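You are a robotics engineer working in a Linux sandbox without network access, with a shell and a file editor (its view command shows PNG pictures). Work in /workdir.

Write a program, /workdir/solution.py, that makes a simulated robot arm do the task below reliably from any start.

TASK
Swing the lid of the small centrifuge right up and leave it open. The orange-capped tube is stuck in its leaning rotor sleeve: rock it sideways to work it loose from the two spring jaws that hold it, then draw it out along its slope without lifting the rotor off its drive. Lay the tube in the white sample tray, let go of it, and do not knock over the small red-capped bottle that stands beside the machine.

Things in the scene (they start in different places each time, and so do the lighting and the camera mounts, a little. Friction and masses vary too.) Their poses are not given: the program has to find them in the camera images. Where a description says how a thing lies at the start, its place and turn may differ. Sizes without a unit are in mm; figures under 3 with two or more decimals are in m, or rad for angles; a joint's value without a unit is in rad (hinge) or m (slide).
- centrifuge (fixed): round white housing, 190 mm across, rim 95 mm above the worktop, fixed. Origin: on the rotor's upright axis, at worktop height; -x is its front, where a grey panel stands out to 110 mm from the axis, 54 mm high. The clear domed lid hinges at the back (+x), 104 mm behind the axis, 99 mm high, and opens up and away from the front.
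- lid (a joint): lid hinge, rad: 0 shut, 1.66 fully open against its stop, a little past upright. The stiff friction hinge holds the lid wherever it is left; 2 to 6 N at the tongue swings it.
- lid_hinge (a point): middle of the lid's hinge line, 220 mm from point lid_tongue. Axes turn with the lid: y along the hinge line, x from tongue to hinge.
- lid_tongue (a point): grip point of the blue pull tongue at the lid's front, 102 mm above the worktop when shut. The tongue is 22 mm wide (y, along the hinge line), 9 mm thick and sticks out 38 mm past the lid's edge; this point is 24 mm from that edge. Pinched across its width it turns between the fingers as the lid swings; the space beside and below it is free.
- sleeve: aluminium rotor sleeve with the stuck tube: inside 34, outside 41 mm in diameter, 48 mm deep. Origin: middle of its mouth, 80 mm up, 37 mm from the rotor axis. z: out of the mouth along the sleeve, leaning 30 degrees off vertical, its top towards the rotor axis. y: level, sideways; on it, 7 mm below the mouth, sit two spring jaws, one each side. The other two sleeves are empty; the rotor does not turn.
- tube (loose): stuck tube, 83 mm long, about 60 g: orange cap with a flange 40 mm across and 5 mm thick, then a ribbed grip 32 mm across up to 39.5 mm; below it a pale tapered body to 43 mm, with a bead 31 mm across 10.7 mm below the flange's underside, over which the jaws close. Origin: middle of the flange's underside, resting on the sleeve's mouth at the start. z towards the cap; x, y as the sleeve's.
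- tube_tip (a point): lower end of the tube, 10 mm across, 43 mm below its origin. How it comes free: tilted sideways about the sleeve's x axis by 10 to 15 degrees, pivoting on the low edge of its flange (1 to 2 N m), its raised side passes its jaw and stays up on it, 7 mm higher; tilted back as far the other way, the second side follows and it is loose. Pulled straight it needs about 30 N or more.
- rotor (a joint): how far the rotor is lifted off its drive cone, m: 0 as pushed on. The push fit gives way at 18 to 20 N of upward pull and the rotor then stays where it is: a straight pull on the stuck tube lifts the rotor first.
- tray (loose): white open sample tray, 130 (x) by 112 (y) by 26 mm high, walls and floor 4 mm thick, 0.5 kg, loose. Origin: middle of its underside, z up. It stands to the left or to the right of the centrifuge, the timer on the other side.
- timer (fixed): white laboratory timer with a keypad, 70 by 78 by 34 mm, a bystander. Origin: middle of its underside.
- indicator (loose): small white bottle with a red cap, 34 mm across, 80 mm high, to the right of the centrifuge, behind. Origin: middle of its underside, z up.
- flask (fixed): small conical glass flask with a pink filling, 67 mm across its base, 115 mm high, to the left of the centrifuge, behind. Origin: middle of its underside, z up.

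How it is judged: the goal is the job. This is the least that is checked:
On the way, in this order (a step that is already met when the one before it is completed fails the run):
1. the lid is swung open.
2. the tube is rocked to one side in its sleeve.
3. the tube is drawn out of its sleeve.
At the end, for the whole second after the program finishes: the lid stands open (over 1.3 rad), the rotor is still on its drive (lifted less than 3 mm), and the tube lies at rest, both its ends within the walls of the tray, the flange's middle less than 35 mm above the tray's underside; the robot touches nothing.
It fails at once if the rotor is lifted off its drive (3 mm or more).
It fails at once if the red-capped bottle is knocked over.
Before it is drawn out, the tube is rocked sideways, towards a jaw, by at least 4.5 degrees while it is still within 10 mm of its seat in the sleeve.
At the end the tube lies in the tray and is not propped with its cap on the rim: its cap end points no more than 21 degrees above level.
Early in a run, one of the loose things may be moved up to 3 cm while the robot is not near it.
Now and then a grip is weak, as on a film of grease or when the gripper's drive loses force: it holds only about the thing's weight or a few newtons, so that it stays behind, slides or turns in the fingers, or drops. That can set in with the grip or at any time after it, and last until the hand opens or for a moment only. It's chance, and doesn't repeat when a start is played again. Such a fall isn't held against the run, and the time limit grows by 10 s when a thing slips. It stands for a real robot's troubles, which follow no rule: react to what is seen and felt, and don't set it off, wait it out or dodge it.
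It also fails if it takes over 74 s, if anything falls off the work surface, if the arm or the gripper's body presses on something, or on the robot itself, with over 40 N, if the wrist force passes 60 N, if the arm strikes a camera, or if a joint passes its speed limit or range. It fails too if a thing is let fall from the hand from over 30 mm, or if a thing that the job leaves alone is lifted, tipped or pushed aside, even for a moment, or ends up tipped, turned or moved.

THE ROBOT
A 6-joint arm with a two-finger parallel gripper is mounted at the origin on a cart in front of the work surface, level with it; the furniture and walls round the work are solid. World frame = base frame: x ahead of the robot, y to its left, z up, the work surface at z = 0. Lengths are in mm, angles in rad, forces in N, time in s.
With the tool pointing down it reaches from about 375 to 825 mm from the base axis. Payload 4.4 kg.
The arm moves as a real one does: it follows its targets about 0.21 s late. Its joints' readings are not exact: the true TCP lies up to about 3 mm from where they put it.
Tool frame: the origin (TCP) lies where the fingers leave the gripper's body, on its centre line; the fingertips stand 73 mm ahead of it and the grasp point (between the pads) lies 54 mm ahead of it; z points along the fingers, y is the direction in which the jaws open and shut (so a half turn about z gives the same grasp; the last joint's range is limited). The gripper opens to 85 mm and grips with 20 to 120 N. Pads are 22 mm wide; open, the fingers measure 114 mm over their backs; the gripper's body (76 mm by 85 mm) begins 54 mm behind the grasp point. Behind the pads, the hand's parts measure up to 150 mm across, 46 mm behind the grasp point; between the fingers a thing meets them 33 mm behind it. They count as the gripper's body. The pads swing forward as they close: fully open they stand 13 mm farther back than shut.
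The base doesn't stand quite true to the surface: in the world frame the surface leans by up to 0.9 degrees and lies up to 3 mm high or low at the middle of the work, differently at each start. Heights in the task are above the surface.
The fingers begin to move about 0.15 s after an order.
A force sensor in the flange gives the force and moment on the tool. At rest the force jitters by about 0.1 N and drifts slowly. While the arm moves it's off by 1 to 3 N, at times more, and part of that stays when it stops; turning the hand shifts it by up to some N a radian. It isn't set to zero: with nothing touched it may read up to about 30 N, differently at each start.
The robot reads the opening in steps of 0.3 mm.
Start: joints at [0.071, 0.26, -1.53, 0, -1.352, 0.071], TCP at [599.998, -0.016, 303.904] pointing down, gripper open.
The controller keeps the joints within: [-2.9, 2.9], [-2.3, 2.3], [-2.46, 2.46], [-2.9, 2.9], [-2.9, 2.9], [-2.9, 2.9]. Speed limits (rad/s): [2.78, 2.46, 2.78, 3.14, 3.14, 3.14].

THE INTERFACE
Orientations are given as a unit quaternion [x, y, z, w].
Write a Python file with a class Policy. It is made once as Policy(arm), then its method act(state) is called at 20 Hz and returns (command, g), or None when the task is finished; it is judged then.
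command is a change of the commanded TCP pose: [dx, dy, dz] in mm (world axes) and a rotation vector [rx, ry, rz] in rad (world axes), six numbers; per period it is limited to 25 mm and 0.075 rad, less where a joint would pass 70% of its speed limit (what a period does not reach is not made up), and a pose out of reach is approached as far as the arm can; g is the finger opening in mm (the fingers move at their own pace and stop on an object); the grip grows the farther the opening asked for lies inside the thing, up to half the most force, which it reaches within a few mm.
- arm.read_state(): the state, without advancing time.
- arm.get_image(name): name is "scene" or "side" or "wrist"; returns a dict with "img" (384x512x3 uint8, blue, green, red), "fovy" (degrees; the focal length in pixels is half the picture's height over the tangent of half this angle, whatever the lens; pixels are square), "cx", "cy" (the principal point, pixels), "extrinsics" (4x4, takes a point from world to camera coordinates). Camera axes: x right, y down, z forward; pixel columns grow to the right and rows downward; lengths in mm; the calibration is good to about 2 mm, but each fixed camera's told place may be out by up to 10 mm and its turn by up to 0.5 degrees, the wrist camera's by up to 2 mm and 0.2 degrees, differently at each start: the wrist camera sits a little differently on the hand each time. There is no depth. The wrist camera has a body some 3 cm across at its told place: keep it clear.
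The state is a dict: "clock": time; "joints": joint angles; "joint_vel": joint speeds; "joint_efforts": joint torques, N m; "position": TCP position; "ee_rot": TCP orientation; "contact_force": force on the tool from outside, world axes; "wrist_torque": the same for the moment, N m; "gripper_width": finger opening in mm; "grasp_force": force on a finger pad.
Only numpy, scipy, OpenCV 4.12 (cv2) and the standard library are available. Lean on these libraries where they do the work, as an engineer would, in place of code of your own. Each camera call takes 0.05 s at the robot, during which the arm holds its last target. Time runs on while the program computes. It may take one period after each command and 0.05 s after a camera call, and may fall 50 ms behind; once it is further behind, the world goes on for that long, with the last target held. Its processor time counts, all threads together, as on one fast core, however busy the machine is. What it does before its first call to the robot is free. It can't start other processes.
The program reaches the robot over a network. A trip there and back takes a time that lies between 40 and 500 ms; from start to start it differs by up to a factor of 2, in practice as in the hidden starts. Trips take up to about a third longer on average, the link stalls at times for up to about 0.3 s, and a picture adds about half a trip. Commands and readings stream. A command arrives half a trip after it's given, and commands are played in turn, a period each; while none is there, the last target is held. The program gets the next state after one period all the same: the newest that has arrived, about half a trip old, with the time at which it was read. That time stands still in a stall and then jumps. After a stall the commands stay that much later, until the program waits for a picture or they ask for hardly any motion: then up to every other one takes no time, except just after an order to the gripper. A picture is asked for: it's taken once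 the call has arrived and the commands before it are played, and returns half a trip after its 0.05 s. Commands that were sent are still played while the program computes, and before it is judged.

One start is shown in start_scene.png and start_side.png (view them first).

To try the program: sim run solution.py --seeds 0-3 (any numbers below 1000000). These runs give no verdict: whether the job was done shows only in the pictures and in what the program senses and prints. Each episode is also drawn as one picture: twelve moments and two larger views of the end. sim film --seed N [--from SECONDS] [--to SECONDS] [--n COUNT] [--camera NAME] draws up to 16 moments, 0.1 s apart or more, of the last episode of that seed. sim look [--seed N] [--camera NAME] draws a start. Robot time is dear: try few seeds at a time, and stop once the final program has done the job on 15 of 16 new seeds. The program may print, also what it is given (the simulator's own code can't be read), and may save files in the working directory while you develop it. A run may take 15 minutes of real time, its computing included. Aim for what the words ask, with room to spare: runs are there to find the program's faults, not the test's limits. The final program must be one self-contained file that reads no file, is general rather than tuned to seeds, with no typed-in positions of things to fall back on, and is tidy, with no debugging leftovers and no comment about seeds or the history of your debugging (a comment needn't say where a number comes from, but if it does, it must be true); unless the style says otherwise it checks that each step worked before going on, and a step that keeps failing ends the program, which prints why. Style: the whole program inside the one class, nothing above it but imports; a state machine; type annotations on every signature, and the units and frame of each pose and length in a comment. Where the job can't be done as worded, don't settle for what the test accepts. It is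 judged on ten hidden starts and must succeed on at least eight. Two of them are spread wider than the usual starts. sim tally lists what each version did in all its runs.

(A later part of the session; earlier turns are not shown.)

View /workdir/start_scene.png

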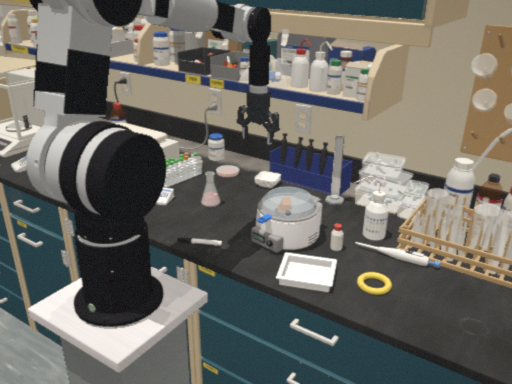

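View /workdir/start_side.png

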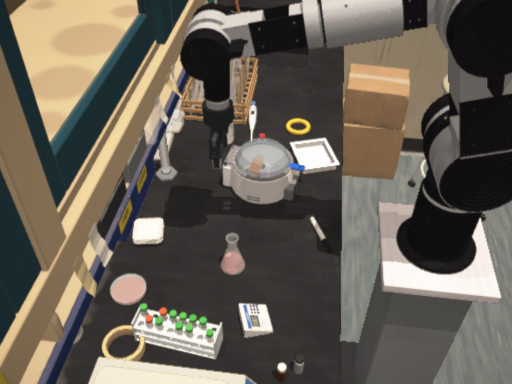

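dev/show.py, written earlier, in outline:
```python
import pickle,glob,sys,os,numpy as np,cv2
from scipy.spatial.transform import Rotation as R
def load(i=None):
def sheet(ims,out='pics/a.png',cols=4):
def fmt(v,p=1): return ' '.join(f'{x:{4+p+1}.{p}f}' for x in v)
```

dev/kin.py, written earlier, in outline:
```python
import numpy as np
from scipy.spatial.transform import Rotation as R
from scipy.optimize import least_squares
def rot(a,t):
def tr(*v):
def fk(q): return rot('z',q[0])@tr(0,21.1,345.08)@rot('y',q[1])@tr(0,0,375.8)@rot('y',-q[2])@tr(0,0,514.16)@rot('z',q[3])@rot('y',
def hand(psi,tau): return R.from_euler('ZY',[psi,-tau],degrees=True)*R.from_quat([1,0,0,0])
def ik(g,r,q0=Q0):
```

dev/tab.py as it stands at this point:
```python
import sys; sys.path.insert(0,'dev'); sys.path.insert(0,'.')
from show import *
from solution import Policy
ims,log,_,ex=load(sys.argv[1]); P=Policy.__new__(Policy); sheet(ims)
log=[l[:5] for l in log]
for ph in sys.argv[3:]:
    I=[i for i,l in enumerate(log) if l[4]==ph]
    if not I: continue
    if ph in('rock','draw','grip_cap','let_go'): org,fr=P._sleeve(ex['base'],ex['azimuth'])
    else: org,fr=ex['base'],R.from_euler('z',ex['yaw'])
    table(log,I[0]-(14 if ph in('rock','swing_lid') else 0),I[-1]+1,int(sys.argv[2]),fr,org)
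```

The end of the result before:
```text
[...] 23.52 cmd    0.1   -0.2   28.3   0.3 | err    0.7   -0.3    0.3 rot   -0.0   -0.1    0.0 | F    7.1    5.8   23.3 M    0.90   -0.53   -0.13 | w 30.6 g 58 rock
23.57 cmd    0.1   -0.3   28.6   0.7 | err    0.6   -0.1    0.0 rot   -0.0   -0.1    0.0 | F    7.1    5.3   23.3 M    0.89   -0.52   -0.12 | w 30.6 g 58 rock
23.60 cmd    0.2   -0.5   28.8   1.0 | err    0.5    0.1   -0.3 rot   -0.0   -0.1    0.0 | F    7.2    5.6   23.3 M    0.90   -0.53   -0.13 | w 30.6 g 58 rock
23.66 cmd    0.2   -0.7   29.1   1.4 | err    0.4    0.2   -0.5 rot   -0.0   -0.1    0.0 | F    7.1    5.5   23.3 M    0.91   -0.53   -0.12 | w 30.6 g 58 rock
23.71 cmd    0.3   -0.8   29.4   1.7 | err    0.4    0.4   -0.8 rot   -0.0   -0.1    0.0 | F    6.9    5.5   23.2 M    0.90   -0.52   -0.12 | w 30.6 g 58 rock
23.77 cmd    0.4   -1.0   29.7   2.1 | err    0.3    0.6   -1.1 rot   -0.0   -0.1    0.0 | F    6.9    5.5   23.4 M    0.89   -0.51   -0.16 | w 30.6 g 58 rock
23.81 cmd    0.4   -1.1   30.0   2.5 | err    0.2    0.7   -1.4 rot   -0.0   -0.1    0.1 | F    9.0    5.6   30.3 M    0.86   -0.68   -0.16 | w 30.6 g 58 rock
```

```bash
cd /workdir; cat > dev/jt.py <<'E'
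import sys; sys.path.insert(0,'dev'); sys.path.insert(0,'.')
from show import *
from kin import *
if sys.argv[1]=='old': ims,log,marks,ex=pickle.load(open('data/run_215893205.pkl','rb'))
else: ims,log,_,ex=load(sys.argv[1])
t0,t1,step=float(sys.argv[2]),float(sys.argv[3]),int(sys.argv[4])
L=[l for l in log if t0<=l[0]['clock']<=t1]; q0=L[0][0]['joints']; e0=L[0][0]['joint_efforts']; f0=L[0][0]['contact_force']
for l in L[::step]:
    st=l[0]; qc,_=ik(l[1],R.from_quat(l[2]),st['joints'])
    print(f"{st['clock']:.2f} cmd",fmt((qc-q0)*1000),'| act',fmt((st['joints']-q0)*1000),'| eff',fmt(st['joint_efforts']-e0),'| F',fmt(st['contact_force']-f0,0))
E
python3 dev/jt.py - 22.0 24 1; echo; python3 dev/jt.py old 20.5 32 3
```

```text
22.01 cmd   13.0   37.0   -7.7    8.9   41.9   -5.6 | act    0.0    0.0    0.0    0.0    0.0    0.0 | eff    0.0    0.0    0.0    0.0    0.0    0.0 | F     0     0     0
22.06 cmd   14.1   40.4   -7.7    9.8   45.4   -6.2 | act    2.0    6.5    0.0    1.5    6.3   -0.9 | eff   -0.2   -2.7   -7.1   -0.0   -0.0    0.0 | F    -0    -1    -0
22.12 cmd   14.9   42.9   -7.7   10.5   48.0   -6.6 | act    4.2   13.4   -0.6    3.2   13.5   -2.0 | eff   -0.6   -2.5   -7.4   -0.0   -0.2    0.0 | F     1    -1    -0
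22.15 cmd   15.4   44.5   -7.7   10.9   49.7   -6.9 | act    5.4   16.9   -1.4    4.1   17.5   -2.5 | eff   -0.8   -1.7   -5.5   -0.0   -0.2    0.0 | F     0    -0    -1
22.15 cmd   15.5   45.1   -7.7   11.1   50.2   -7.0 | act    5.4   16.9   -1.4    4.1   17.5   -2.5 | eff   -0.8   -1.7   -5.5   -0.0   -0.2    0.0 | F     0    -0    -1
22.15 cmd   15.5   45.1   -7.7   11.1   50.2   -7.0 | act    5.4   16.9   -1.4    4.1   17.5   -2.5 | eff   -0.8   -1.7   -5.5   -0.0   -0.2    0.0 | F     0    -0    -1
22.15 cmd   15.5   45.1   -7.7   11.1   50.2   -7.0 | act    5.4   16.9   -1.4    4.1   17.5   -2.5 | eff   -0.8   -1.7   -5.5   -0.0   -0.2    0.0 | F     0    -0    -1
22.37 cmd   15.5   45.1   -7.7   11.1   50.2   -7.0 | act   11.9   35.1   -6.5    9.2   37.9   -5.7 | eff   -3.5  -14.5    1.5   -0.2   -0.4    0.0 | F    -0     1    -0
22.42 cmd   15.5   45.1   -7.7   11.1   50.2   -7.0 | act   12.6   37.6   -6.7    9.8   40.2   -6.1 | eff   -3.1  -17.8    0.5   -0.2   -0.4    0.0 | F    -0    -0    -1
22.46 cmd   15.5   45.1   -7.7   11.1   50.2   -7.0 | act   12.9   38.8   -6.7   10.1   41.5   -6.3 | eff   -2.3  -15.8   -0.3   -0.1   -0.3    0.0 | F     0    -0    -0
22.51 cmd   15.5   45.1   -7.7   11.1   50.2   -7.0 | act   13.2   39.7   -6.7   10.3   42.9   -6.5 | eff   -0.7   -5.7   -0.8   -0.1   -0.2    0.0 | F    -0    -0    -0
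22.57 cmd   15.5   45.1   -7.7   11.1   50.2   -7.0 | act   13.6   40.1   -6.7   10.8   44.6   -6.8 | eff   -0.2    5.6   -1.2   -0.1   -0.3    0.0 | F     0    -1    -0
22.61 cmd   15.5   45.1   -7.7   11.1   50.2   -7.0 | act   13.8   40.3   -6.7   11.1   45.8   -7.0 | eff   -0.6    9.6   -1.6   -0.1   -0.3    0.0 | F    -1    -1    -0
22.67 cmd   15.5   45.1   -7.7   11.1   50.2   -7.0 | act   14.2   40.9   -6.7   11.5   47.0   -7.2 | eff   -1.3   10.0   -2.1   -0.1   -0.4    0.0 | F    -0    -1    -0
22.72 cmd   15.5   45.1   -7.7   11.1   50.2   -7.0 | act   14.5   41.6   -6.7   11.7   47.8   -7.3 | eff   -1.5    7.9   -2.5   -0.1   -0.4    0.0 | F     0    -1    -1
22.77 cmd   15.5   45.1   -7.7   11.1   50.2   -7.0 | act   14.7   42.4   -6.7   11.8   48.4   -7.4 | eff   -1.5    5.1   -2.9   -0.1   -0.3    0.0 | F    -0    -1    -0
22.81 cmd   15.5   45.1   -7.7   11.1   50.2   -7.0 | act   14.9   43.0   -6.7   11.9   48.7   -7.5 | eff   -1.4    3.1   -3.3   -0.1   -0.3    0.0 | F    -0    -0    -0
22.86 cmd   15.5   45.1   -7.7   11.1   50.2   -7.0 | act   14.9   43.7   -6.7   11.9   48.9   -7.5 | eff   -1.2    1.3   -3.7   -0.1   -0.3    0.0 | F     0    -0    -0
22.92 cmd   15.5   45.1   -7.7   11.1   50.2   -7.0 | act   15.0   44.2   -6.7   12.0   49.1   -7.5 | eff   -1.0    0.5   -4.2   -0.1   -0.3    0.0 | F    -0    -0    -0
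22.96 cmd   15.5   45.1   -7.7   11.1   50.2   -7.0 | act   15.0   44.5   -6.7   12.0   49.1   -7.6 | eff   -0.9    0.7   -4.5   -0.1   -0.3    0.0 | F    -0    -0    -0
23.02 cmd   15.5   45.1   -7.7   11.1   50.2   -7.0 | act   15.0   44.6   -6.7   12.0   49.3   -7.6 | eff   -0.9    1.8   -5.0   -0.1   -0.3    0.0 | F     0    -1     0
23.06 cmd   15.5   45.1   -7.7   11.1   50.2   -7.0 | act   15.0   44.6   -6.7   12.0   49.3   -7.6 | eff   -0.9    2.5   -5.3   -0.1   -0.3    0.0 | F    -0    -1     0
23.12 cmd   15.5   45.1   -7.7   11.1   50.2   -7.0 | act   15.0   44.6   -6.7   12.1   49.3   -7.6 | eff   -0.9    2.5   -5.8   -0.1   -0.3    0.0 | F     0    -1    -0
23.16 cmd   15.5   45.1   -7.7   11.1   50.2   -7.0 | act   15.1   44.6   -6.7   12.0   49.3   -7.6 | eff   -0.9    2.6   -6.1   -0.1   -0.3    0.0 | F    -0    -1     0
23.21 cmd   15.5   45.1   -7.7   11.1   50.2   -7.0 | act   15.1   44.6   -6.7   12.1   49.3   -7.6 | eff   -0.9    2.6   -6.5   -0.1   -0.3    0.0 | F     0    -1    -0
23.26 cmd   15.5   45.1   -7.7   11.1   50.2   -7.0 | act   15.0   44.6   -6.7   12.1   49.4   -7.6 | eff   -0.9    2.5   -6.9   -0.1   -0.3    0.0 | F     0    -1    -0
23.32 cmd   15.5   45.1   -7.7   11.1   50.2   -7.0 | act   15.1   44.5   -6.7   12.1   49.2   -7.6 | eff   -1.0    2.5   -6.8   -0.1   -0.3    0.0 | F    -7    -1    21
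23.37 cmd   15.5   45.1   -7.7   11.1   50.2   -7.0 | act   15.0   44.5   -6.7   12.0   49.3   -7.7 | eff   -0.9    2.5   -7.3   -0.1   -0.3    0.0 | F    -8    -2    23
23.42 cmd   15.5   45.1   -7.7   11.1   50.2   -7.0 | act   15.0   44.5   -6.7   12.0   49.2   -7.7 | eff   -0.9    2.6   -7.3   -0.1   -0.3    0.0 | F    -8    -2    23
23.47 cmd   15.5   45.1   -7.7   11.1   50.2   -7.0 | act   15.0   44.5   -6.7   12.0   49.2   -7.7 | eff   -0.9    2.6   -7.3   -0.1   -0.3    0.0 | F    -8    -2    23
23.52 cmd   13.1   49.5   -1.7   12.9   42.2  -11.0 | act   15.1   44.5   -6.6   12.1   49.2   -7.7 | eff   -0.9    2.6   -7.3   -0.1   -0.3    0.0 | F    -8    -2    23
23.57 cmd   10.8   54.0    4.3   14.6   34.2  -14.9 | act   15.0   44.5   -6.7   12.0   49.2   -7.7 | eff   -0.9    2.6   -7.3   -0.1   -0.3    0.0 | F    -8    -2    23
23.60 cmd    8.5   58.5   10.3   16.3   26.2  -18.7 | act   15.1   44.5   -6.6   12.1   49.3   -7.7 | eff   -0.9    2.6   -7.3   -0.1   -0.3    0.0 | F    -8    -2    23
23.66 cmd    6.2   63.0   16.3   17.9   18.3  -22.4 | act   15.1   44.5   -6.7   12.0   49.3   -7.7 | eff   -0.9    2.6   -7.3   -0.1   -0.3    0.0 | F    -8    -2    23
23.71 cmd    3.9   67.6   22.3   19.5   10.3  -26.1 | act   15.1   44.5   -6.7   12.0   49.3   -7.7 | eff   -1.8    4.8   -5.9   -0.0   -0.6    0.0 | F    -8    -2    23
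23.77 cmd    1.7   72.1   28.3   21.0    2.4  -29.6 | act   15.1   44.5   -6.7   12.0   49.2   -8.0 | eff   -9.2   23.1    6.0    0.7   -3.5   -0.1 | F    -8    -2    23
23.81 cmd   -0.5   76.7   34.4   22.5   -5.6  -33.2 | act   15.0   44.6   -6.6   12.0   49.2   -9.4 | eff  -17.2   36.3   20.1    1.5   -7.6   -0.0 | F    -9    -3    30

20.52 cmd    0.5    1.0   -0.9   -1.0    0.9    0.6 | act    0.0    0.0    0.0    0.0    0.0    0.0 | eff    0.0    0.0    0.0    0.0    0.0    0.0 | F     0     0     0
20.67 cmd    0.5    1.0   -0.9   -1.0    0.9    0.6 | act    0.0   -0.0    0.0    0.0   -0.0   -0.0 | eff   -0.0    0.0    0.0    0.0   -0.0    0.0 | F     0     0    -0
20.82 cmd    0.5    1.0   -0.9   -1.0    0.9    0.6 | act   -0.0    0.0    0.0    0.0    0.0    0.0 | eff   -0.0    0.0    0.0    0.0   -0.0    0.0 | F     0     0    -0
20.97 cmd    0.5    1.0   -0.9   -1.0    0.9    0.6 | act   -0.0   -0.1    0.1    0.0   -0.1    0.0 | eff    0.0    2.2   -1.2   -0.0   -0.0   -0.0 | F    -9    -1    20
21.10 cmd    0.5    1.0   -0.9   -1.0    0.9    0.6 | act   -0.0   -0.3    0.2    0.0   -0.2    0.0 | eff   -0.0    2.3   -0.7   -0.0   -0.0    0.0 | F    -8     0     9
21.26 cmd    0.5    1.0   -0.9   -1.0    0.9    0.6 | act   -0.0   -0.3    0.2    0.0   -0.2   -0.0 | eff    0.0    2.4   -0.7    0.0   -0.0   -0.0 | F    -8    -0     8
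21.42 cmd    0.5    1.0   -0.9   -1.0    0.9    0.6 | act   -0.0   -0.3    0.2    0.0   -0.2    0.0 | eff    0.0    2.4   -0.7   -0.0    0.0    0.0 | F    -8     0     8
21.56 cmd    0.5    1.0   -0.9   -1.0    0.9    0.6 | act   -0.0   -0.3    0.2   -0.0   -0.2    0.0 | eff    0.0    2.3   -0.7   -0.0   -0.0    0.0 | F    -8     0     8
21.72 cmd    0.5    1.0   -0.9   -1.0    0.9    0.6 | act   -0.0   -0.3    0.2    0.0   -0.1    0.0 | eff    0.0    2.4   -0.7   -0.0   -0.0    0.0 | F    -7     0     8
21.85 cmd    0.5    1.0   -0.9   -1.0    0.9    0.6 | act    0.0   -0.3    0.1    0.0   -0.1   -0.0 | eff   -0.0    2.4   -0.7   -0.0   -0.0    0.0 | F    -8     0     8
22.01 cmd    0.6    1.3   -0.8   -0.9    1.2    0.6 | act    0.0   -0.3    0.1   -0.0   -0.1    0.0 | eff    0.0    2.4   -0.7   -0.0   -0.0    0.0 | F    -8     0     8
22.55 cmd    1.3    2.9   -0.7   -0.5    2.7    0.6 | act    0.0   -0.4    0.2    0.0   -0.1   -0.0 | eff    0.1    2.5   -0.7    0.0    0.0    0.0 | F    -8     0     8
22.70 cmd    1.3    2.9   -0.7   -0.5    2.7    0.6 | act    0.0   -0.3    0.2    0.0   -0.2   -0.0 | eff    2.5    9.6   -0.3    0.2    0.8    0.0 | F    -8     0     8
22.84 cmd    1.3    2.9   -0.7   -0.5    2.7    0.6 | act    0.0   -0.3    0.1   -0.0   -0.2    0.0 | eff    4.5   15.6    0.1    0.5    1.9    0.0 | F    -8     0     8
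22.99 cmd    1.3    2.9   -0.7   -0.5    2.7    0.6 | act    0.0   -0.3    0.1    0.0   -0.2    0.0 | eff    5.0   17.1    0.2    0.6    2.4    0.0 | F    -8     0     8
23.14 cmd    1.3    2.9   -0.7   -0.5    2.7    0.6 | act    0.0   -0.3    0.2   -0.0   -0.2    0.0 | eff    5.1   17.4    0.3    0.6    2.5    0.0 | F    -8     0     8
23.30 cmd    1.3    2.9   -0.7   -0.5    2.7    0.6 | act   -0.0   -0.3    0.2    0.0   -0.1    0.0 | eff    5.1   17.5    0.3    0.6    2.6    0.0 | F    -8     0     8
23.45 cmd    1.3    2.9   -0.7   -0.5    2.7    0.6 | act    0.0   -0.3    0.2   -0.0   -0.1   -0.0 | eff    5.1   17.5    0.2    0.6    2.6    0.0 | F    -8     0     8
23.58 cmd    1.3    2.9   -0.7   -0.5    2.7    0.6 | act    0.0   -0.3    0.1   -0.1   -0.2   -0.0 | eff    5.1   17.5    0.3    0.6    2.6    0.0 | F    -8     0     8
23.75 cmd    1.3    2.9   -0.7   -0.5    2.7    0.6 | act   -0.0   -0.3    0.1   -0.0   -0.1   -0.0 | eff    5.1   17.5    0.3    0.6    2.6    0.0 | F    -8     0     8
23.88 cmd    0.6    1.3   -0.8   -0.9    1.2    0.6 | act    0.0   -0.3    0.2   -0.0   -0.2    0.0 | eff    5.1   17.5    0.3    0.6    2.6    0.0 | F    -8     0     8
24.05 cmd    0.5    1.0   -0.9   -1.0    0.9    0.6 | act    0.0   -0.3    0.2    0.0   -0.2   -0.0 | eff    4.1   14.5    0.1    0.6    2.3    0.0 | F    -8     0     8
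24.06 cmd    0.5    1.0   -0.9   -1.0    0.9    0.6 | act    0.0   -0.3    0.1    0.0   -0.2    0.0 | eff    3.9   14.0    0.1    0.6    2.3    0.0 | F    -8     0     8
24.34 cmd    0.5    1.0   -0.9   -1.0    0.9    0.6 | act    0.0   -0.3    0.1   -0.0   -0.2   -0.0 | eff    0.2    3.1   -0.7    0.1    0.3    0.0 | F    -8    -0     8
24.50 cmd    0.5    1.0   -0.9   -1.0    0.9    0.6 | act    0.0   -0.3    0.1   -0.0   -0.1    0.1 | eff    0.1    2.5   -0.7    0.0    0.1    0.0 | F    -8    -0     8
24.65 cmd    0.5    1.0   -0.9   -1.0    0.9    0.6 | act    0.0   -0.3    0.1    0.0   -0.1    0.0 | eff    0.0    2.4   -0.7    0.0    0.0   -0.0 | F    -8     0     8
24.80 cmd    0.5    1.0   -0.9   -1.0    0.9    0.6 | act    0.0   -0.3    0.2    0.1   -0.1    0.0 | eff    0.0    2.4   -0.7   -0.0    0.0    0.0 | F    -8     1     8
24.94 cmd    0.5    1.0   -0.9   -1.0    0.9    0.6 | act    0.0   -0.3    0.2   -0.0   -0.2   -0.0 | eff    0.0    2.4   -0.7   -0.0   -0.0    0.0 | F    -8     0     8
25.09 cmd    1.3   -0.9   -3.0   -1.0    1.4    1.3 | act    0.0   -0.3    0.2   -0.0   -0.2    0.0 | eff    0.0    2.4   -0.7   -0.0    0.0    0.0 | F    -8     0     8
25.25 cmd    1.4   -1.2   -3.4   -1.0    1.5    1.4 | act   -0.0   -0.4    0.1   -0.0   -0.2    0.0 | eff    1.3   -1.7   -3.1   -0.0    0.1    0.0 | F    -8    -0     8
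25.40 cmd    1.4   -1.2   -3.4   -1.0    1.5    1.4 | act   -0.0   -0.6    0.2    0.0   -0.1   -0.0 | eff    3.9   -5.7   -9.9   -0.0    0.5    0.2 | F    -5     2     2
25.55 cmd    1.4   -1.2   -3.4   -1.0    1.5    1.4 | act    1.0   -1.4    0.1    0.0   -0.1    0.7 | eff   -2.2   -3.5  -17.0   -0.0    1.1    0.0 | F    -3     1    -4
25.70 cmd    1.4   -1.2   -3.4   -1.0    1.5    1.4 | act    1.2   -1.5    0.1    0.0   -0.1    0.7 | eff   -1.9   -5.0  -25.7   -0.0    1.8    0.1 | F    -3     2    -4
25.85 cmd    1.4   -1.2   -3.4   -1.0    1.5    1.4 | act    1.2   -1.5    0.1   -0.0   -0.1    0.7 | eff   -2.7   -5.5  -34.2   -0.1    2.4    0.1 | F    -3     2    -5
25.99 cmd    1.4   -1.2   -3.4   -1.0    1.5    1.4 | act    1.2   -1.6    0.1    0.0   -0.1    0.7 | eff   -3.5   -6.1  -42.3   -0.1    3.0    0.1 | F    -3     2    -5
26.14 cmd    1.4   -1.2   -3.4   -1.0    1.5    1.4 | act    1.2   -1.5    0.1    0.0    0.4    0.7 | eff   -4.2   -6.8  -50.9   -0.1    2.4    0.1 | F    -5     3    -6
26.30 cmd    1.4   -1.2   -3.4   -1.0    1.5    1.4 | act    1.1   -1.6   -0.5    0.0    1.2    0.7 | eff   -4.4   -6.9  -49.2   -0.1    1.7    0.1 | F    -5     0     3
26.44 cmd    0.9   -0.1   -2.2   -1.0    1.2    1.0 | act    1.1   -1.6   -0.5    0.0    1.2    0.7 | eff   -4.4   -6.9  -49.2   -0.1    1.7    0.1 | F    -5     0     4
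26.60 cmd    0.5    1.0   -0.9   -1.0    0.9    0.6 | act    1.2   -1.6   -0.5   -0.0    1.2    0.7 | eff   -4.8   -5.7  -48.5   -0.1    1.7    0.1 | F    -5     0     3
26.75 cmd    0.5    1.0   -0.9   -1.0    0.9    0.6 | act    1.2   -1.6   -0.6   -0.0    1.2    0.7 | eff   -8.3    5.1  -41.8   -0.1    1.3    0.0 | F    -5     0     4
26.90 cmd    0.5    1.0   -0.9   -1.0    0.9    0.6 | act    1.2   -1.6   -0.5   -0.0    1.2    0.7 | eff   -9.7    9.7  -38.1   -0.1    1.0   -0.1 | F    -5    -0     4
26.92 cmd    0.5    1.0   -0.9   -1.0    0.9    0.6 | act    1.2   -1.6   -0.5    0.0    1.2    0.7 | eff   -9.7    9.8  -37.9   -0.1    1.0   -0.1 | F    -5     0     3
27.20 cmd    0.5    1.0   -0.9   -1.0    0.9    0.6 | act    1.2   -1.6   -0.5   -0.0    1.2    0.7 | eff  -10.0   10.8  -36.8   -0.1    0.9   -0.2 | F    -5    -0     4
27.35 cmd    0.5    1.0   -0.9   -1.0    0.9    0.6 | act    1.2   -1.6   -0.5   -0.0    1.2    0.7 | eff  -10.0   10.9  -36.7   -0.1    0.9   -0.2 | F    -5    -0     3
27.50 cmd    0.5    1.0   -0.9   -1.0    0.9    0.6 | act    1.2   -1.6   -0.5   -0.0    1.2    0.6 | eff  -10.0   10.9  -36.7   -0.1    0.9   -0.2 | F    -5     0     3
27.64 cmd    1.3    1.0   -0.3   -1.2    0.6    1.7 | act    1.2   -1.6   -0.5   -0.0    1.1    0.7 | eff  -10.0   10.9  -36.7   -0.1    0.9   -0.2 | F    -5     0     3
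27.80 cmd    2.0    1.0    0.3   -1.5    0.4    2.7 | act    1.2   -1.6   -0.6   -0.0    1.2    0.7 | eff   -9.9   10.9  -36.6   -0.1    0.8   -0.2 | F    -5     0     4
27.93 cmd    2.0    1.0    0.3   -1.5    0.4    2.7 | act    1.2   -1.6   -0.6   -0.0    1.1    0.7 | eff   -5.6   11.0  -34.5   -0.3    0.7    0.0 | F    -5     0     4
28.09 cmd    2.0    1.0    0.3   -1.5    0.4    2.7 | act    1.2   -1.6   -0.5    0.0    1.2    1.5 | eff   -1.7   11.2  -32.0   -0.7    0.3    0.1 | F    -5     1     3
28.25 cmd    2.0    1.0    0.3   -1.5    0.4    2.7 | act    1.1   -1.6   -0.5    0.0    1.2    2.2 | eff   -1.0   11.2  -31.3   -0.8    0.2    0.0 | F    -5     1     3
28.40 cmd    2.0    1.0    0.3   -1.5    0.4    2.7 | act    1.2   -1.6   -0.5   -0.0    1.2    2.2 | eff   -0.8   11.2  -31.1   -0.8    0.2    0.1 | F    -5     1     3
28.42 cmd    2.0    1.0    0.3   -1.5    0.4    2.7 | act    1.2   -1.6   -0.5    0.0    1.2    2.2 | eff   -0.8   11.2  -31.1   -0.8    0.2    0.1 | F    -5     1     4
28.70 cmd    2.0    1.0    0.3   -1.5    0.4    2.7 | act    1.2   -1.6   -0.5    0.0    1.2    2.2 | eff   -0.8   11.2  -31.1   -0.9    0.1    0.1 | F    -5     1     3
28.84 cmd    2.0    1.0    0.3   -1.5    0.4    2.7 | act    1.1   -1.6   -0.5    0.1    1.2    2.2 | eff   -0.8   11.2  -31.0   -0.9    0.1    0.1 | F    -5     1     3
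28.98 cmd    1.8    1.0    0.1   -1.4    0.5    2.4 | act    1.1   -1.6   -0.5    0.0    1.2    2.2 | eff   -0.8   11.2  -31.0   -0.9    0.2    0.1 | F    -5     1     3
29.15 cmd    0.5    1.0   -0.9   -1.0    0.9    0.6 | act    1.2   -1.6   -0.5   -0.0    1.2    2.2 | eff   -0.8   11.2  -31.1   -0.8    0.2    0.1 | F    -5     1     3
29.30 cmd    0.5    1.0   -0.9   -1.0    0.9    0.6 | act    1.2   -1.6   -0.5    0.0    1.2    2.2 | eff   -4.1   11.1  -32.6   -0.7    0.3   -0.1 | F    -5     1     3
29.45 cmd    0.5    1.0   -0.9   -1.0    0.9    0.6 | act    1.2   -1.6   -0.5    0.0    1.2    2.2 | eff   -8.7   10.9  -35.5   -0.3    0.6   -0.5 | F    -5     1     3
29.59 cmd    0.5    1.0   -0.9   -1.0    0.9    0.6 | act    1.2   -1.6   -0.5    0.0    1.2    2.2 | eff   -9.7   10.9  -36.3   -0.1    0.8   -0.7 | F    -5     1     3
29.75 cmd    0.5    1.0   -0.9   -1.0    0.9    0.6 | act    1.2   -1.6   -0.5    0.0    1.2    2.3 | eff  -10.0   10.9  -36.6   -0.1    0.9   -0.8 | F    -5     1     3
29.90 cmd    0.5    1.0   -0.9   -1.0    0.9    0.6 | act    1.2   -1.6   -0.5    0.0    1.2    2.2 | eff  -10.0   10.9  -36.7   -0.1    0.9   -0.8 | F    -5     1     3
30.05 cmd    0.5    1.0   -0.9   -1.0    0.9    0.6 | act    1.2   -1.6   -0.5   -0.0    1.2    2.3 | eff  -10.0   10.9  -36.7   -0.1    0.9   -0.8 | F    -5     1     3
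30.15 cmd    0.5    1.0   -0.9   -1.0    0.9    0.6 | act    1.2   -1.6   -0.5   -0.0    1.2    2.2 | eff  -10.0   10.9  -36.7   -0.1    0.9   -0.8 | F    -5     0     3
30.35 cmd   -3.5    9.2    9.4    2.2  -12.3   -6.3 | act    1.1   -1.6   -0.5   -0.1    1.2    2.2 | eff  -10.0   10.9  -36.7   -0.1    0.9   -0.8 | F    -5     1     3
30.49 cmd   -7.4   17.5   19.7    5.2  -25.4  -12.9 | act    1.2   -1.6   -0.5    0.0    1.2    2.2 | eff  -10.5   12.3  -35.9   -0.0    0.7   -0.8 | F    -5     1     4
30.64 cmd  -11.2   25.8   30.0    8.0  -38.6  -19.4 | act    1.1   -1.6   -0.5    0.2    1.2    1.8 | eff  -25.5   53.2   -9.2    0.9   -6.8   -1.5 | F    -6    -2     3
30.79 cmd  -14.9   34.2   40.3   10.6  -51.6  -25.6 | act    1.0   -0.6    1.5    1.9   -2.6   -3.5 | eff  -43.6   90.4   12.1    2.0  -14.4   -1.5 | F     0    -7    -2
30.95 cmd  -18.6   42.7   50.7   13.2  -64.7  -31.7 | act   -2.1    7.4   11.7    4.4  -15.1  -10.0 | eff  -38.4   69.1    6.7    2.6  -14.5   -1.5 | F    -0    -8    -4
31.10 cmd  -22.1   51.2   61.1   15.6  -77.7  -37.5 | act   -6.1   16.8   22.9    7.0  -28.7  -16.2 | eff  -37.1   65.4    2.8    2.8  -13.8   -1.5 | F    -3    -8     1
31.25 cmd  -25.5   59.8   71.6   17.8  -90.7  -43.2 | act   -9.8   25.1   33.1    9.6  -41.3  -22.4 | eff  -37.3   67.3    4.4    2.9  -14.5   -1.5 | F    -0    -8    -3
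31.39 cmd  -28.9   68.4   82.0   20.0 -103.6  -48.7 | act  -13.3   33.0   42.8   11.9  -53.3  -28.0 | eff  -37.1   66.4    4.6    3.1  -14.8   -1.5 | F    -0    -8    -3
31.55 cmd  -32.1   77.1   92.6   22.0 -116.5  -54.0 | act  -17.0   42.1   53.8   14.3  -67.0  -34.2 | eff  -37.0   65.3    4.4    3.2  -14.9   -1.5 | F    -1    -9    -3
31.70 cmd  -35.3   85.9  103.1   24.0 -129.4  -59.2 | act  -20.4   50.6   64.3   16.5  -79.9  -39.7 | eff  -36.9   64.7    4.5    3.3  -15.0   -1.6 | F    -0    -9    -3
31.82 cmd  -38.4   94.7  113.7   25.8 -142.2  -64.2 | act  -23.1   57.4   72.4   18.1  -90.0  -44.0 | eff  -36.9   64.3    4.5    3.3  -15.0   -1.5 | F    -0    -9    -3
31.82 cmd  -41.4  103.5  124.3   27.6 -155.0  -69.0 | act  -23.1   57.4   72.4   18.1  -90.0  -44.0 | eff  -36.9   64.3    4.5    3.3  -15.0   -1.5 | F    -0    -9    -3
```

```bash
cd /workdir; python3 dev/tab.py - 4 swing_lid | cut -c1-28,40-62,88-160;  python3 dev/jt.py - 5.5 11.4 5
```

```text
 5.07 cmd -119.6    0.2  101err   -0.1    0.1    1.0 | F    0.2   -0.3    0.1 M    0.00    0.00    0.00 | w 48.0 g 0 grip_to
 5.28 cmd -119.6    0.2  101err    0.5   -0.1    1.0 | F   -0.2   -0.3    0.7 M    0.00    0.02    0.01 | w 48.0 g 0 grip_to
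 5.47 cmd -119.6    0.2  101err    0.6   -0.1    0.0 | F   -0.2   -0.2    0.5 M   -0.00    0.01    0.02 | w 27.3 g 0 grip_to
 5.67 cmd -119.6    0.2  101err    0.6   -0.0    0.0 | F   -5.3   17.0    8.9 M    3.07    0.97    0.04 | w 21.6 g 32 grip_t
 5.88 cmd -119.6    0.6  102err    0.7   -0.3    0.0 | F   -5.6   16.7    8.9 M    3.07    0.97    0.03 | w 21.6 g 32 swing_
 6.08 cmd -119.6    1.1  106err    0.7   -0.8   -3.0 | F   -5.6   16.7    8.9 M    3.07    0.97    0.04 | w 21.6 g 32 swing_
 6.28 cmd -119.4    1.5  112err    0.5   -1.3  -10.0 | F   -5.6   17.0    8.9 M    3.07    0.97    0.03 | w 21.6 g 32 swing_
 6.47 cmd -118.8    2.0  121err   -0.0   -1.7  -17.1 | F  -10.8   15.5   -2.5 M    2.63    2.01    0.12 | w 21.6 g 31 swing_
 6.67 cmd -117.4    2.4  132err   -1.2   -2.1  -22.2 | F   -4.9   12.0   -4.4 M    2.01    1.36    0.18 | w 21.6 g 31 swing_
 6.88 cmd -115.1    2.6  145err   -2.6   -2.3  -25.2 | F   -5.9    7.3   -3.6 M    1.27    1.49    0.13 | w 21.6 g 31 swing_
 7.07 cmd -111.5    2.8  160err   -5.0   -2.5  -29.2 | F   -0.5    5.9   -4.4 M    1.03    0.52    0.12 | w 21.6 g 31 swing_
 7.28 cmd -106.0    2.9  176err   -8.4   -2.8  -33.2 | F   15.8    9.7   -8.0 M    1.71   -2.13    0.16 | w 21.6 g 31 swing_
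 7.47 cmd  -98.6    3.2  192err  -13.0   -3.2  -35.2 | F   15.0   11.1   -8.7 M    1.87   -2.11    0.20 | w 21.6 g 31 swing_
 7.67 cmd  -89.8    3.4  209err  -17.3   -3.5  -37.2 | F    2.0    8.8   -5.8 M    1.56    0.08    0.25 | w 21.6 g 31 swing_
 7.88 cmd  -79.3    3.6  225err  -21.6   -3.7  -38.2 | F  -10.0    7.5   -0.1 M    1.22    2.32    0.27 | w 21.6 g 32 swing_
 8.07 cmd  -67.3    3.7  241err  -25.4   -3.7  -39.1 | F  -20.5    1.6    5.5 M    0.16    4.07    0.17 | w 21.6 g 34 swing_
 8.26 cmd  -53.8    3.6  257err  -29.4   -3.4  -39.0 | F  -24.7  -10.0   10.4 M   -1.63    4.76   -0.10 | w 21.6 g 35 swing_
 8.47 cmd  -38.8    3.0  271err  -30.5   -2.6  -35.1 | F  -19.6  -25.0    9.1 M   -4.12    3.72   -0.49 | w 21.6 g 36 swing_
 8.67 cmd  -22.1    2.3  284err  -32.0   -1.9  -30.0 | F   11.8  -22.9  -18.2 M   -3.57   -0.79   -0.39 | w 21.6 g 32 swing_
 8.87 cmd   -4.7    1.8  294err  -34.4   -1.5  -26.0 | F   -4.0  -16.4   -3.7 M   -2.55    1.44   -0.30 | w 21.6 g 34 swing_
 9.07 cmd   12.8    1.5  302err  -36.4   -1.4  -23.0 | F   -6.6   -6.2    1.9 M   -0.68    1.86    0.14 | w 21.6 g 35 swing_
 9.28 cmd   30.1    1.5  310err  -36.3   -1.3  -19.0 | F  -12.7   -3.3   13.6 M   -0.30    2.43    0.18 | w 21.6 g 37 swing_
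 9.45 cmd   46.9    1.4  315err  -37.4   -1.2  -17.0 | F  -12.5   -2.4   16.0 M   -0.05    2.24    0.23 | w 21.6 g 38 swing_
 9.67 cmd   62.7    1.3  319err  -34.9   -1.1  -13.0 | F  -11.9   -2.4   19.8 M    0.13    1.95    0.26 | w 21.6 g 39 swing_
 9.88 cmd   77.3    1.3  322err  -35.0   -0.9  -11.0 | F   -8.7   -1.0   11.5 M    0.25    1.69    0.27 | w 21.6 g 38 swing_
10.07 cmd   90.1    1.3  323err  -32.3   -0.8   -9.0 | F   -7.7    0.6   12.4 M    0.45    1.50    0.30 | w 21.6 g 39 swing_
10.27 cmd  100.9    1.2  324err  -28.9   -0.7   -7.0 | F   -7.0    0.2   12.8 M    0.58    1.28    0.32 | w 21.6 g 39 swing_
10.47 cmd  109.4    1.2  324err  -24.4   -0.6   -5.0 | F   -5.1    2.1   12.7 M    0.73    1.17    0.33 | w 21.6 g 39 swing_
10.67 cmd  115.3    1.2  324err  -19.3   -0.5   -5.0 | F   -4.2    1.6   13.0 M    0.83    1.07    0.36 | w 21.6 g 39 swing_
10.87 cmd  118.4    1.2  324err  -13.7   -0.5   -5.0 | F   -5.0    1.9   11.5 M    0.90    1.05    0.39 | w 21.6 g 39 swing_
11.07 cmd  118.8    1.2  324err   -7.9   -0.4   -5.0 | F   -4.7    2.6    9.9 M    0.92    1.06    0.40 | w 21.6 g 39 swing_
11.28 cmd  118.8    1.2  324err   -4.7   -0.4   -5.0 | F   -5.0    2.4    9.1 M    0.94    1.12    0.40 | w 21.6 g 39 swing_
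5.52 cmd   -0.3    1.8   -0.3    0.8    0.3   -0.4 | act    0.0    0.0    0.0    0.0    0.0    0.0 | eff    0.0    0.0    0.0    0.0    0.0    0.0 | F     0     0     0
5.77 cmd    0.0    1.5   -0.3    0.8    0.1   -0.1 | act   -0.0   -0.0   -0.0   -0.1    0.0    0.0 | eff   -0.0    0.3   -0.1    0.0    0.2   -0.0 | F    -2    -0     3
6.02 cmd    2.3   -7.5   -1.5   -0.5   -4.1    2.9 | act   -0.0   -0.0    0.1   -0.1    0.0    0.0 | eff    1.8   -3.0   -0.3   -0.0    0.1    0.1 | F    -2    -0     3
6.28 cmd    5.6  -27.6   -3.5   -3.4  -13.9    7.6 | act   -0.1   -0.0    0.0   -0.1    0.1    0.0 | eff   14.3  -68.4   -5.1   -1.3   -3.9    0.9 | F    -2    -0     3
6.52 cmd    9.4  -55.8   -4.7   -7.8  -28.6   13.6 | act   -0.0   -9.2   -2.8   -0.1   -1.1    2.0 | eff   32.2  -88.2    4.4   -4.7  -12.2    1.6 | F    -2    -2   -10
6.77 cmd   13.0  -88.4   -2.5  -13.4  -47.2   19.6 | act    1.4  -34.9   -4.8   -2.6  -13.9    7.5 | eff   37.6  -75.2    4.8   -5.8  -11.3    1.5 | F    -4    -8   -11
7.03 cmd   15.7 -121.2    4.8  -20.2  -68.2   24.9 | act    5.0  -66.7   -5.0   -9.2  -30.9   13.8 | eff   39.4  -72.0   13.3   -4.2  -12.1    1.5 | F    -1   -13   -11
7.28 cmd   17.2 -149.4   19.7  -27.7  -89.2   29.0 | act    8.1 -100.1   -4.9  -16.1  -46.3   19.4 | eff   38.9  -62.6   45.0   -3.6  -18.3    1.5 | F    17   -12   -14
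7.52 cmd   17.4 -169.0   42.7  -35.8 -107.9   31.6 | act   10.2 -130.2    2.7  -22.7  -66.5   23.8 | eff   38.2  -54.6   55.0   -4.2  -17.3    1.5 | F    14   -10   -14
7.77 cmd   16.1 -180.8   72.1  -44.1 -123.4   32.4 | act   11.1 -153.5   20.6  -29.8  -90.3   27.0 | eff   37.8  -53.9   63.9   -5.3  -12.0    1.5 | F    -1    -9   -10
8.03 cmd   13.1 -183.6  107.4  -52.5 -134.4   31.3 | act   11.0 -169.5   46.7  -38.3 -111.8   28.6 | eff   31.4  -50.0   69.9   -5.0   -6.7    1.5 | F   -18   -12    -2
8.26 cmd    8.0 -177.1  147.4  -60.5 -140.1   27.7 | act   11.0 -176.5   76.7  -48.4 -126.5   28.7 | eff   16.1  -45.2   72.1   -1.6   -3.5    1.4 | F   -26   -23     4
8.52 cmd    0.0 -161.4  190.8  -67.6 -139.4   21.3 | act    9.2 -177.0  115.7  -60.7 -134.4   28.7 | eff    8.0   -8.0   72.4    3.4   -4.8    0.3 | F   -21   -39     0
8.76 cmd   -9.2 -135.7  235.5  -74.1 -130.4   13.7 | act    2.3 -172.0  156.3  -67.8 -134.1   24.1 | eff    8.9   25.2   72.7    2.8   -7.2    0.2 | F     3   -39   -19
9.03 cmd  -17.8 -105.8  279.1  -80.1 -116.8    7.0 | act   -6.1 -149.0  204.1  -72.7 -134.1   16.6 | eff    3.2   17.9   67.9   -0.5    1.9    0.2 | F    -8   -26    -5
9.28 cmd  -25.4  -73.7  320.3  -85.8  -99.9    1.5 | act  -14.2 -121.3  249.5  -77.9 -125.7    9.6 | eff    0.6   20.4   61.6   -1.6    5.2    0.2 | F   -13   -19     8
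9.53 cmd  -32.5  -41.0  357.8  -90.8  -80.6   -3.3 | act  -22.0  -90.4  292.5  -83.6 -109.6    3.9 | eff    0.1   17.7   59.2   -1.8    4.5    0.1 | F   -12   -18     9
9.78 cmd  -38.8   -9.5  390.6  -95.3  -60.3   -7.2 | act  -28.5  -61.2  327.7  -88.3  -93.3   -0.6 | eff   -0.7   15.5   58.5   -1.9    3.8    0.1 | F   -10   -18     9
10.02 cmd  -44.2   19.1  417.6  -99.2  -40.0  -10.2 | act  -34.5  -33.1  358.8  -92.2  -74.9   -4.5 | eff   -0.5   11.8   59.3   -2.4    3.2    0.1 | F    -9   -16     5
10.27 cmd  -48.5   42.9  438.9 -102.4  -22.1  -12.3 | act  -40.4   -2.0  390.2  -96.5  -54.1   -7.9 | eff   -0.7    4.1   55.7   -2.4    2.6   -0.0 | F    -7   -16     7
10.53 cmd  -51.5   60.9  454.2 -104.8   -8.3  -13.7 | act  -45.5   26.0  416.2 -100.1  -33.8  -10.5 | eff   -1.1    0.4   54.9   -2.6    2.2   -0.0 | F    -6   -16     7
10.78 cmd  -53.3   71.6  463.3 -106.3   -0.0  -14.4 | act  -49.3   48.0  435.3 -102.8  -17.2  -12.2 | eff   -1.4   -4.2   54.3   -2.8    1.9   -0.1 | F    -5   -15     6
11.03 cmd  -53.8   74.3  466.0 -106.6    1.8  -14.6 | act  -51.8   63.5  448.3 -104.7   -5.4  -13.2 | eff   -1.5   -8.3   54.0   -3.0    1.8   -0.1 | F    -4   -15     5
11.28 cmd  -53.8   74.3  466.0 -106.6    1.8  -14.6 | act  -53.1   71.5  455.1 -105.7    0.4  -13.7 | eff   -1.5  -11.7   53.9   -3.1    1.8   -0.1 | F    -5   -15     3
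```

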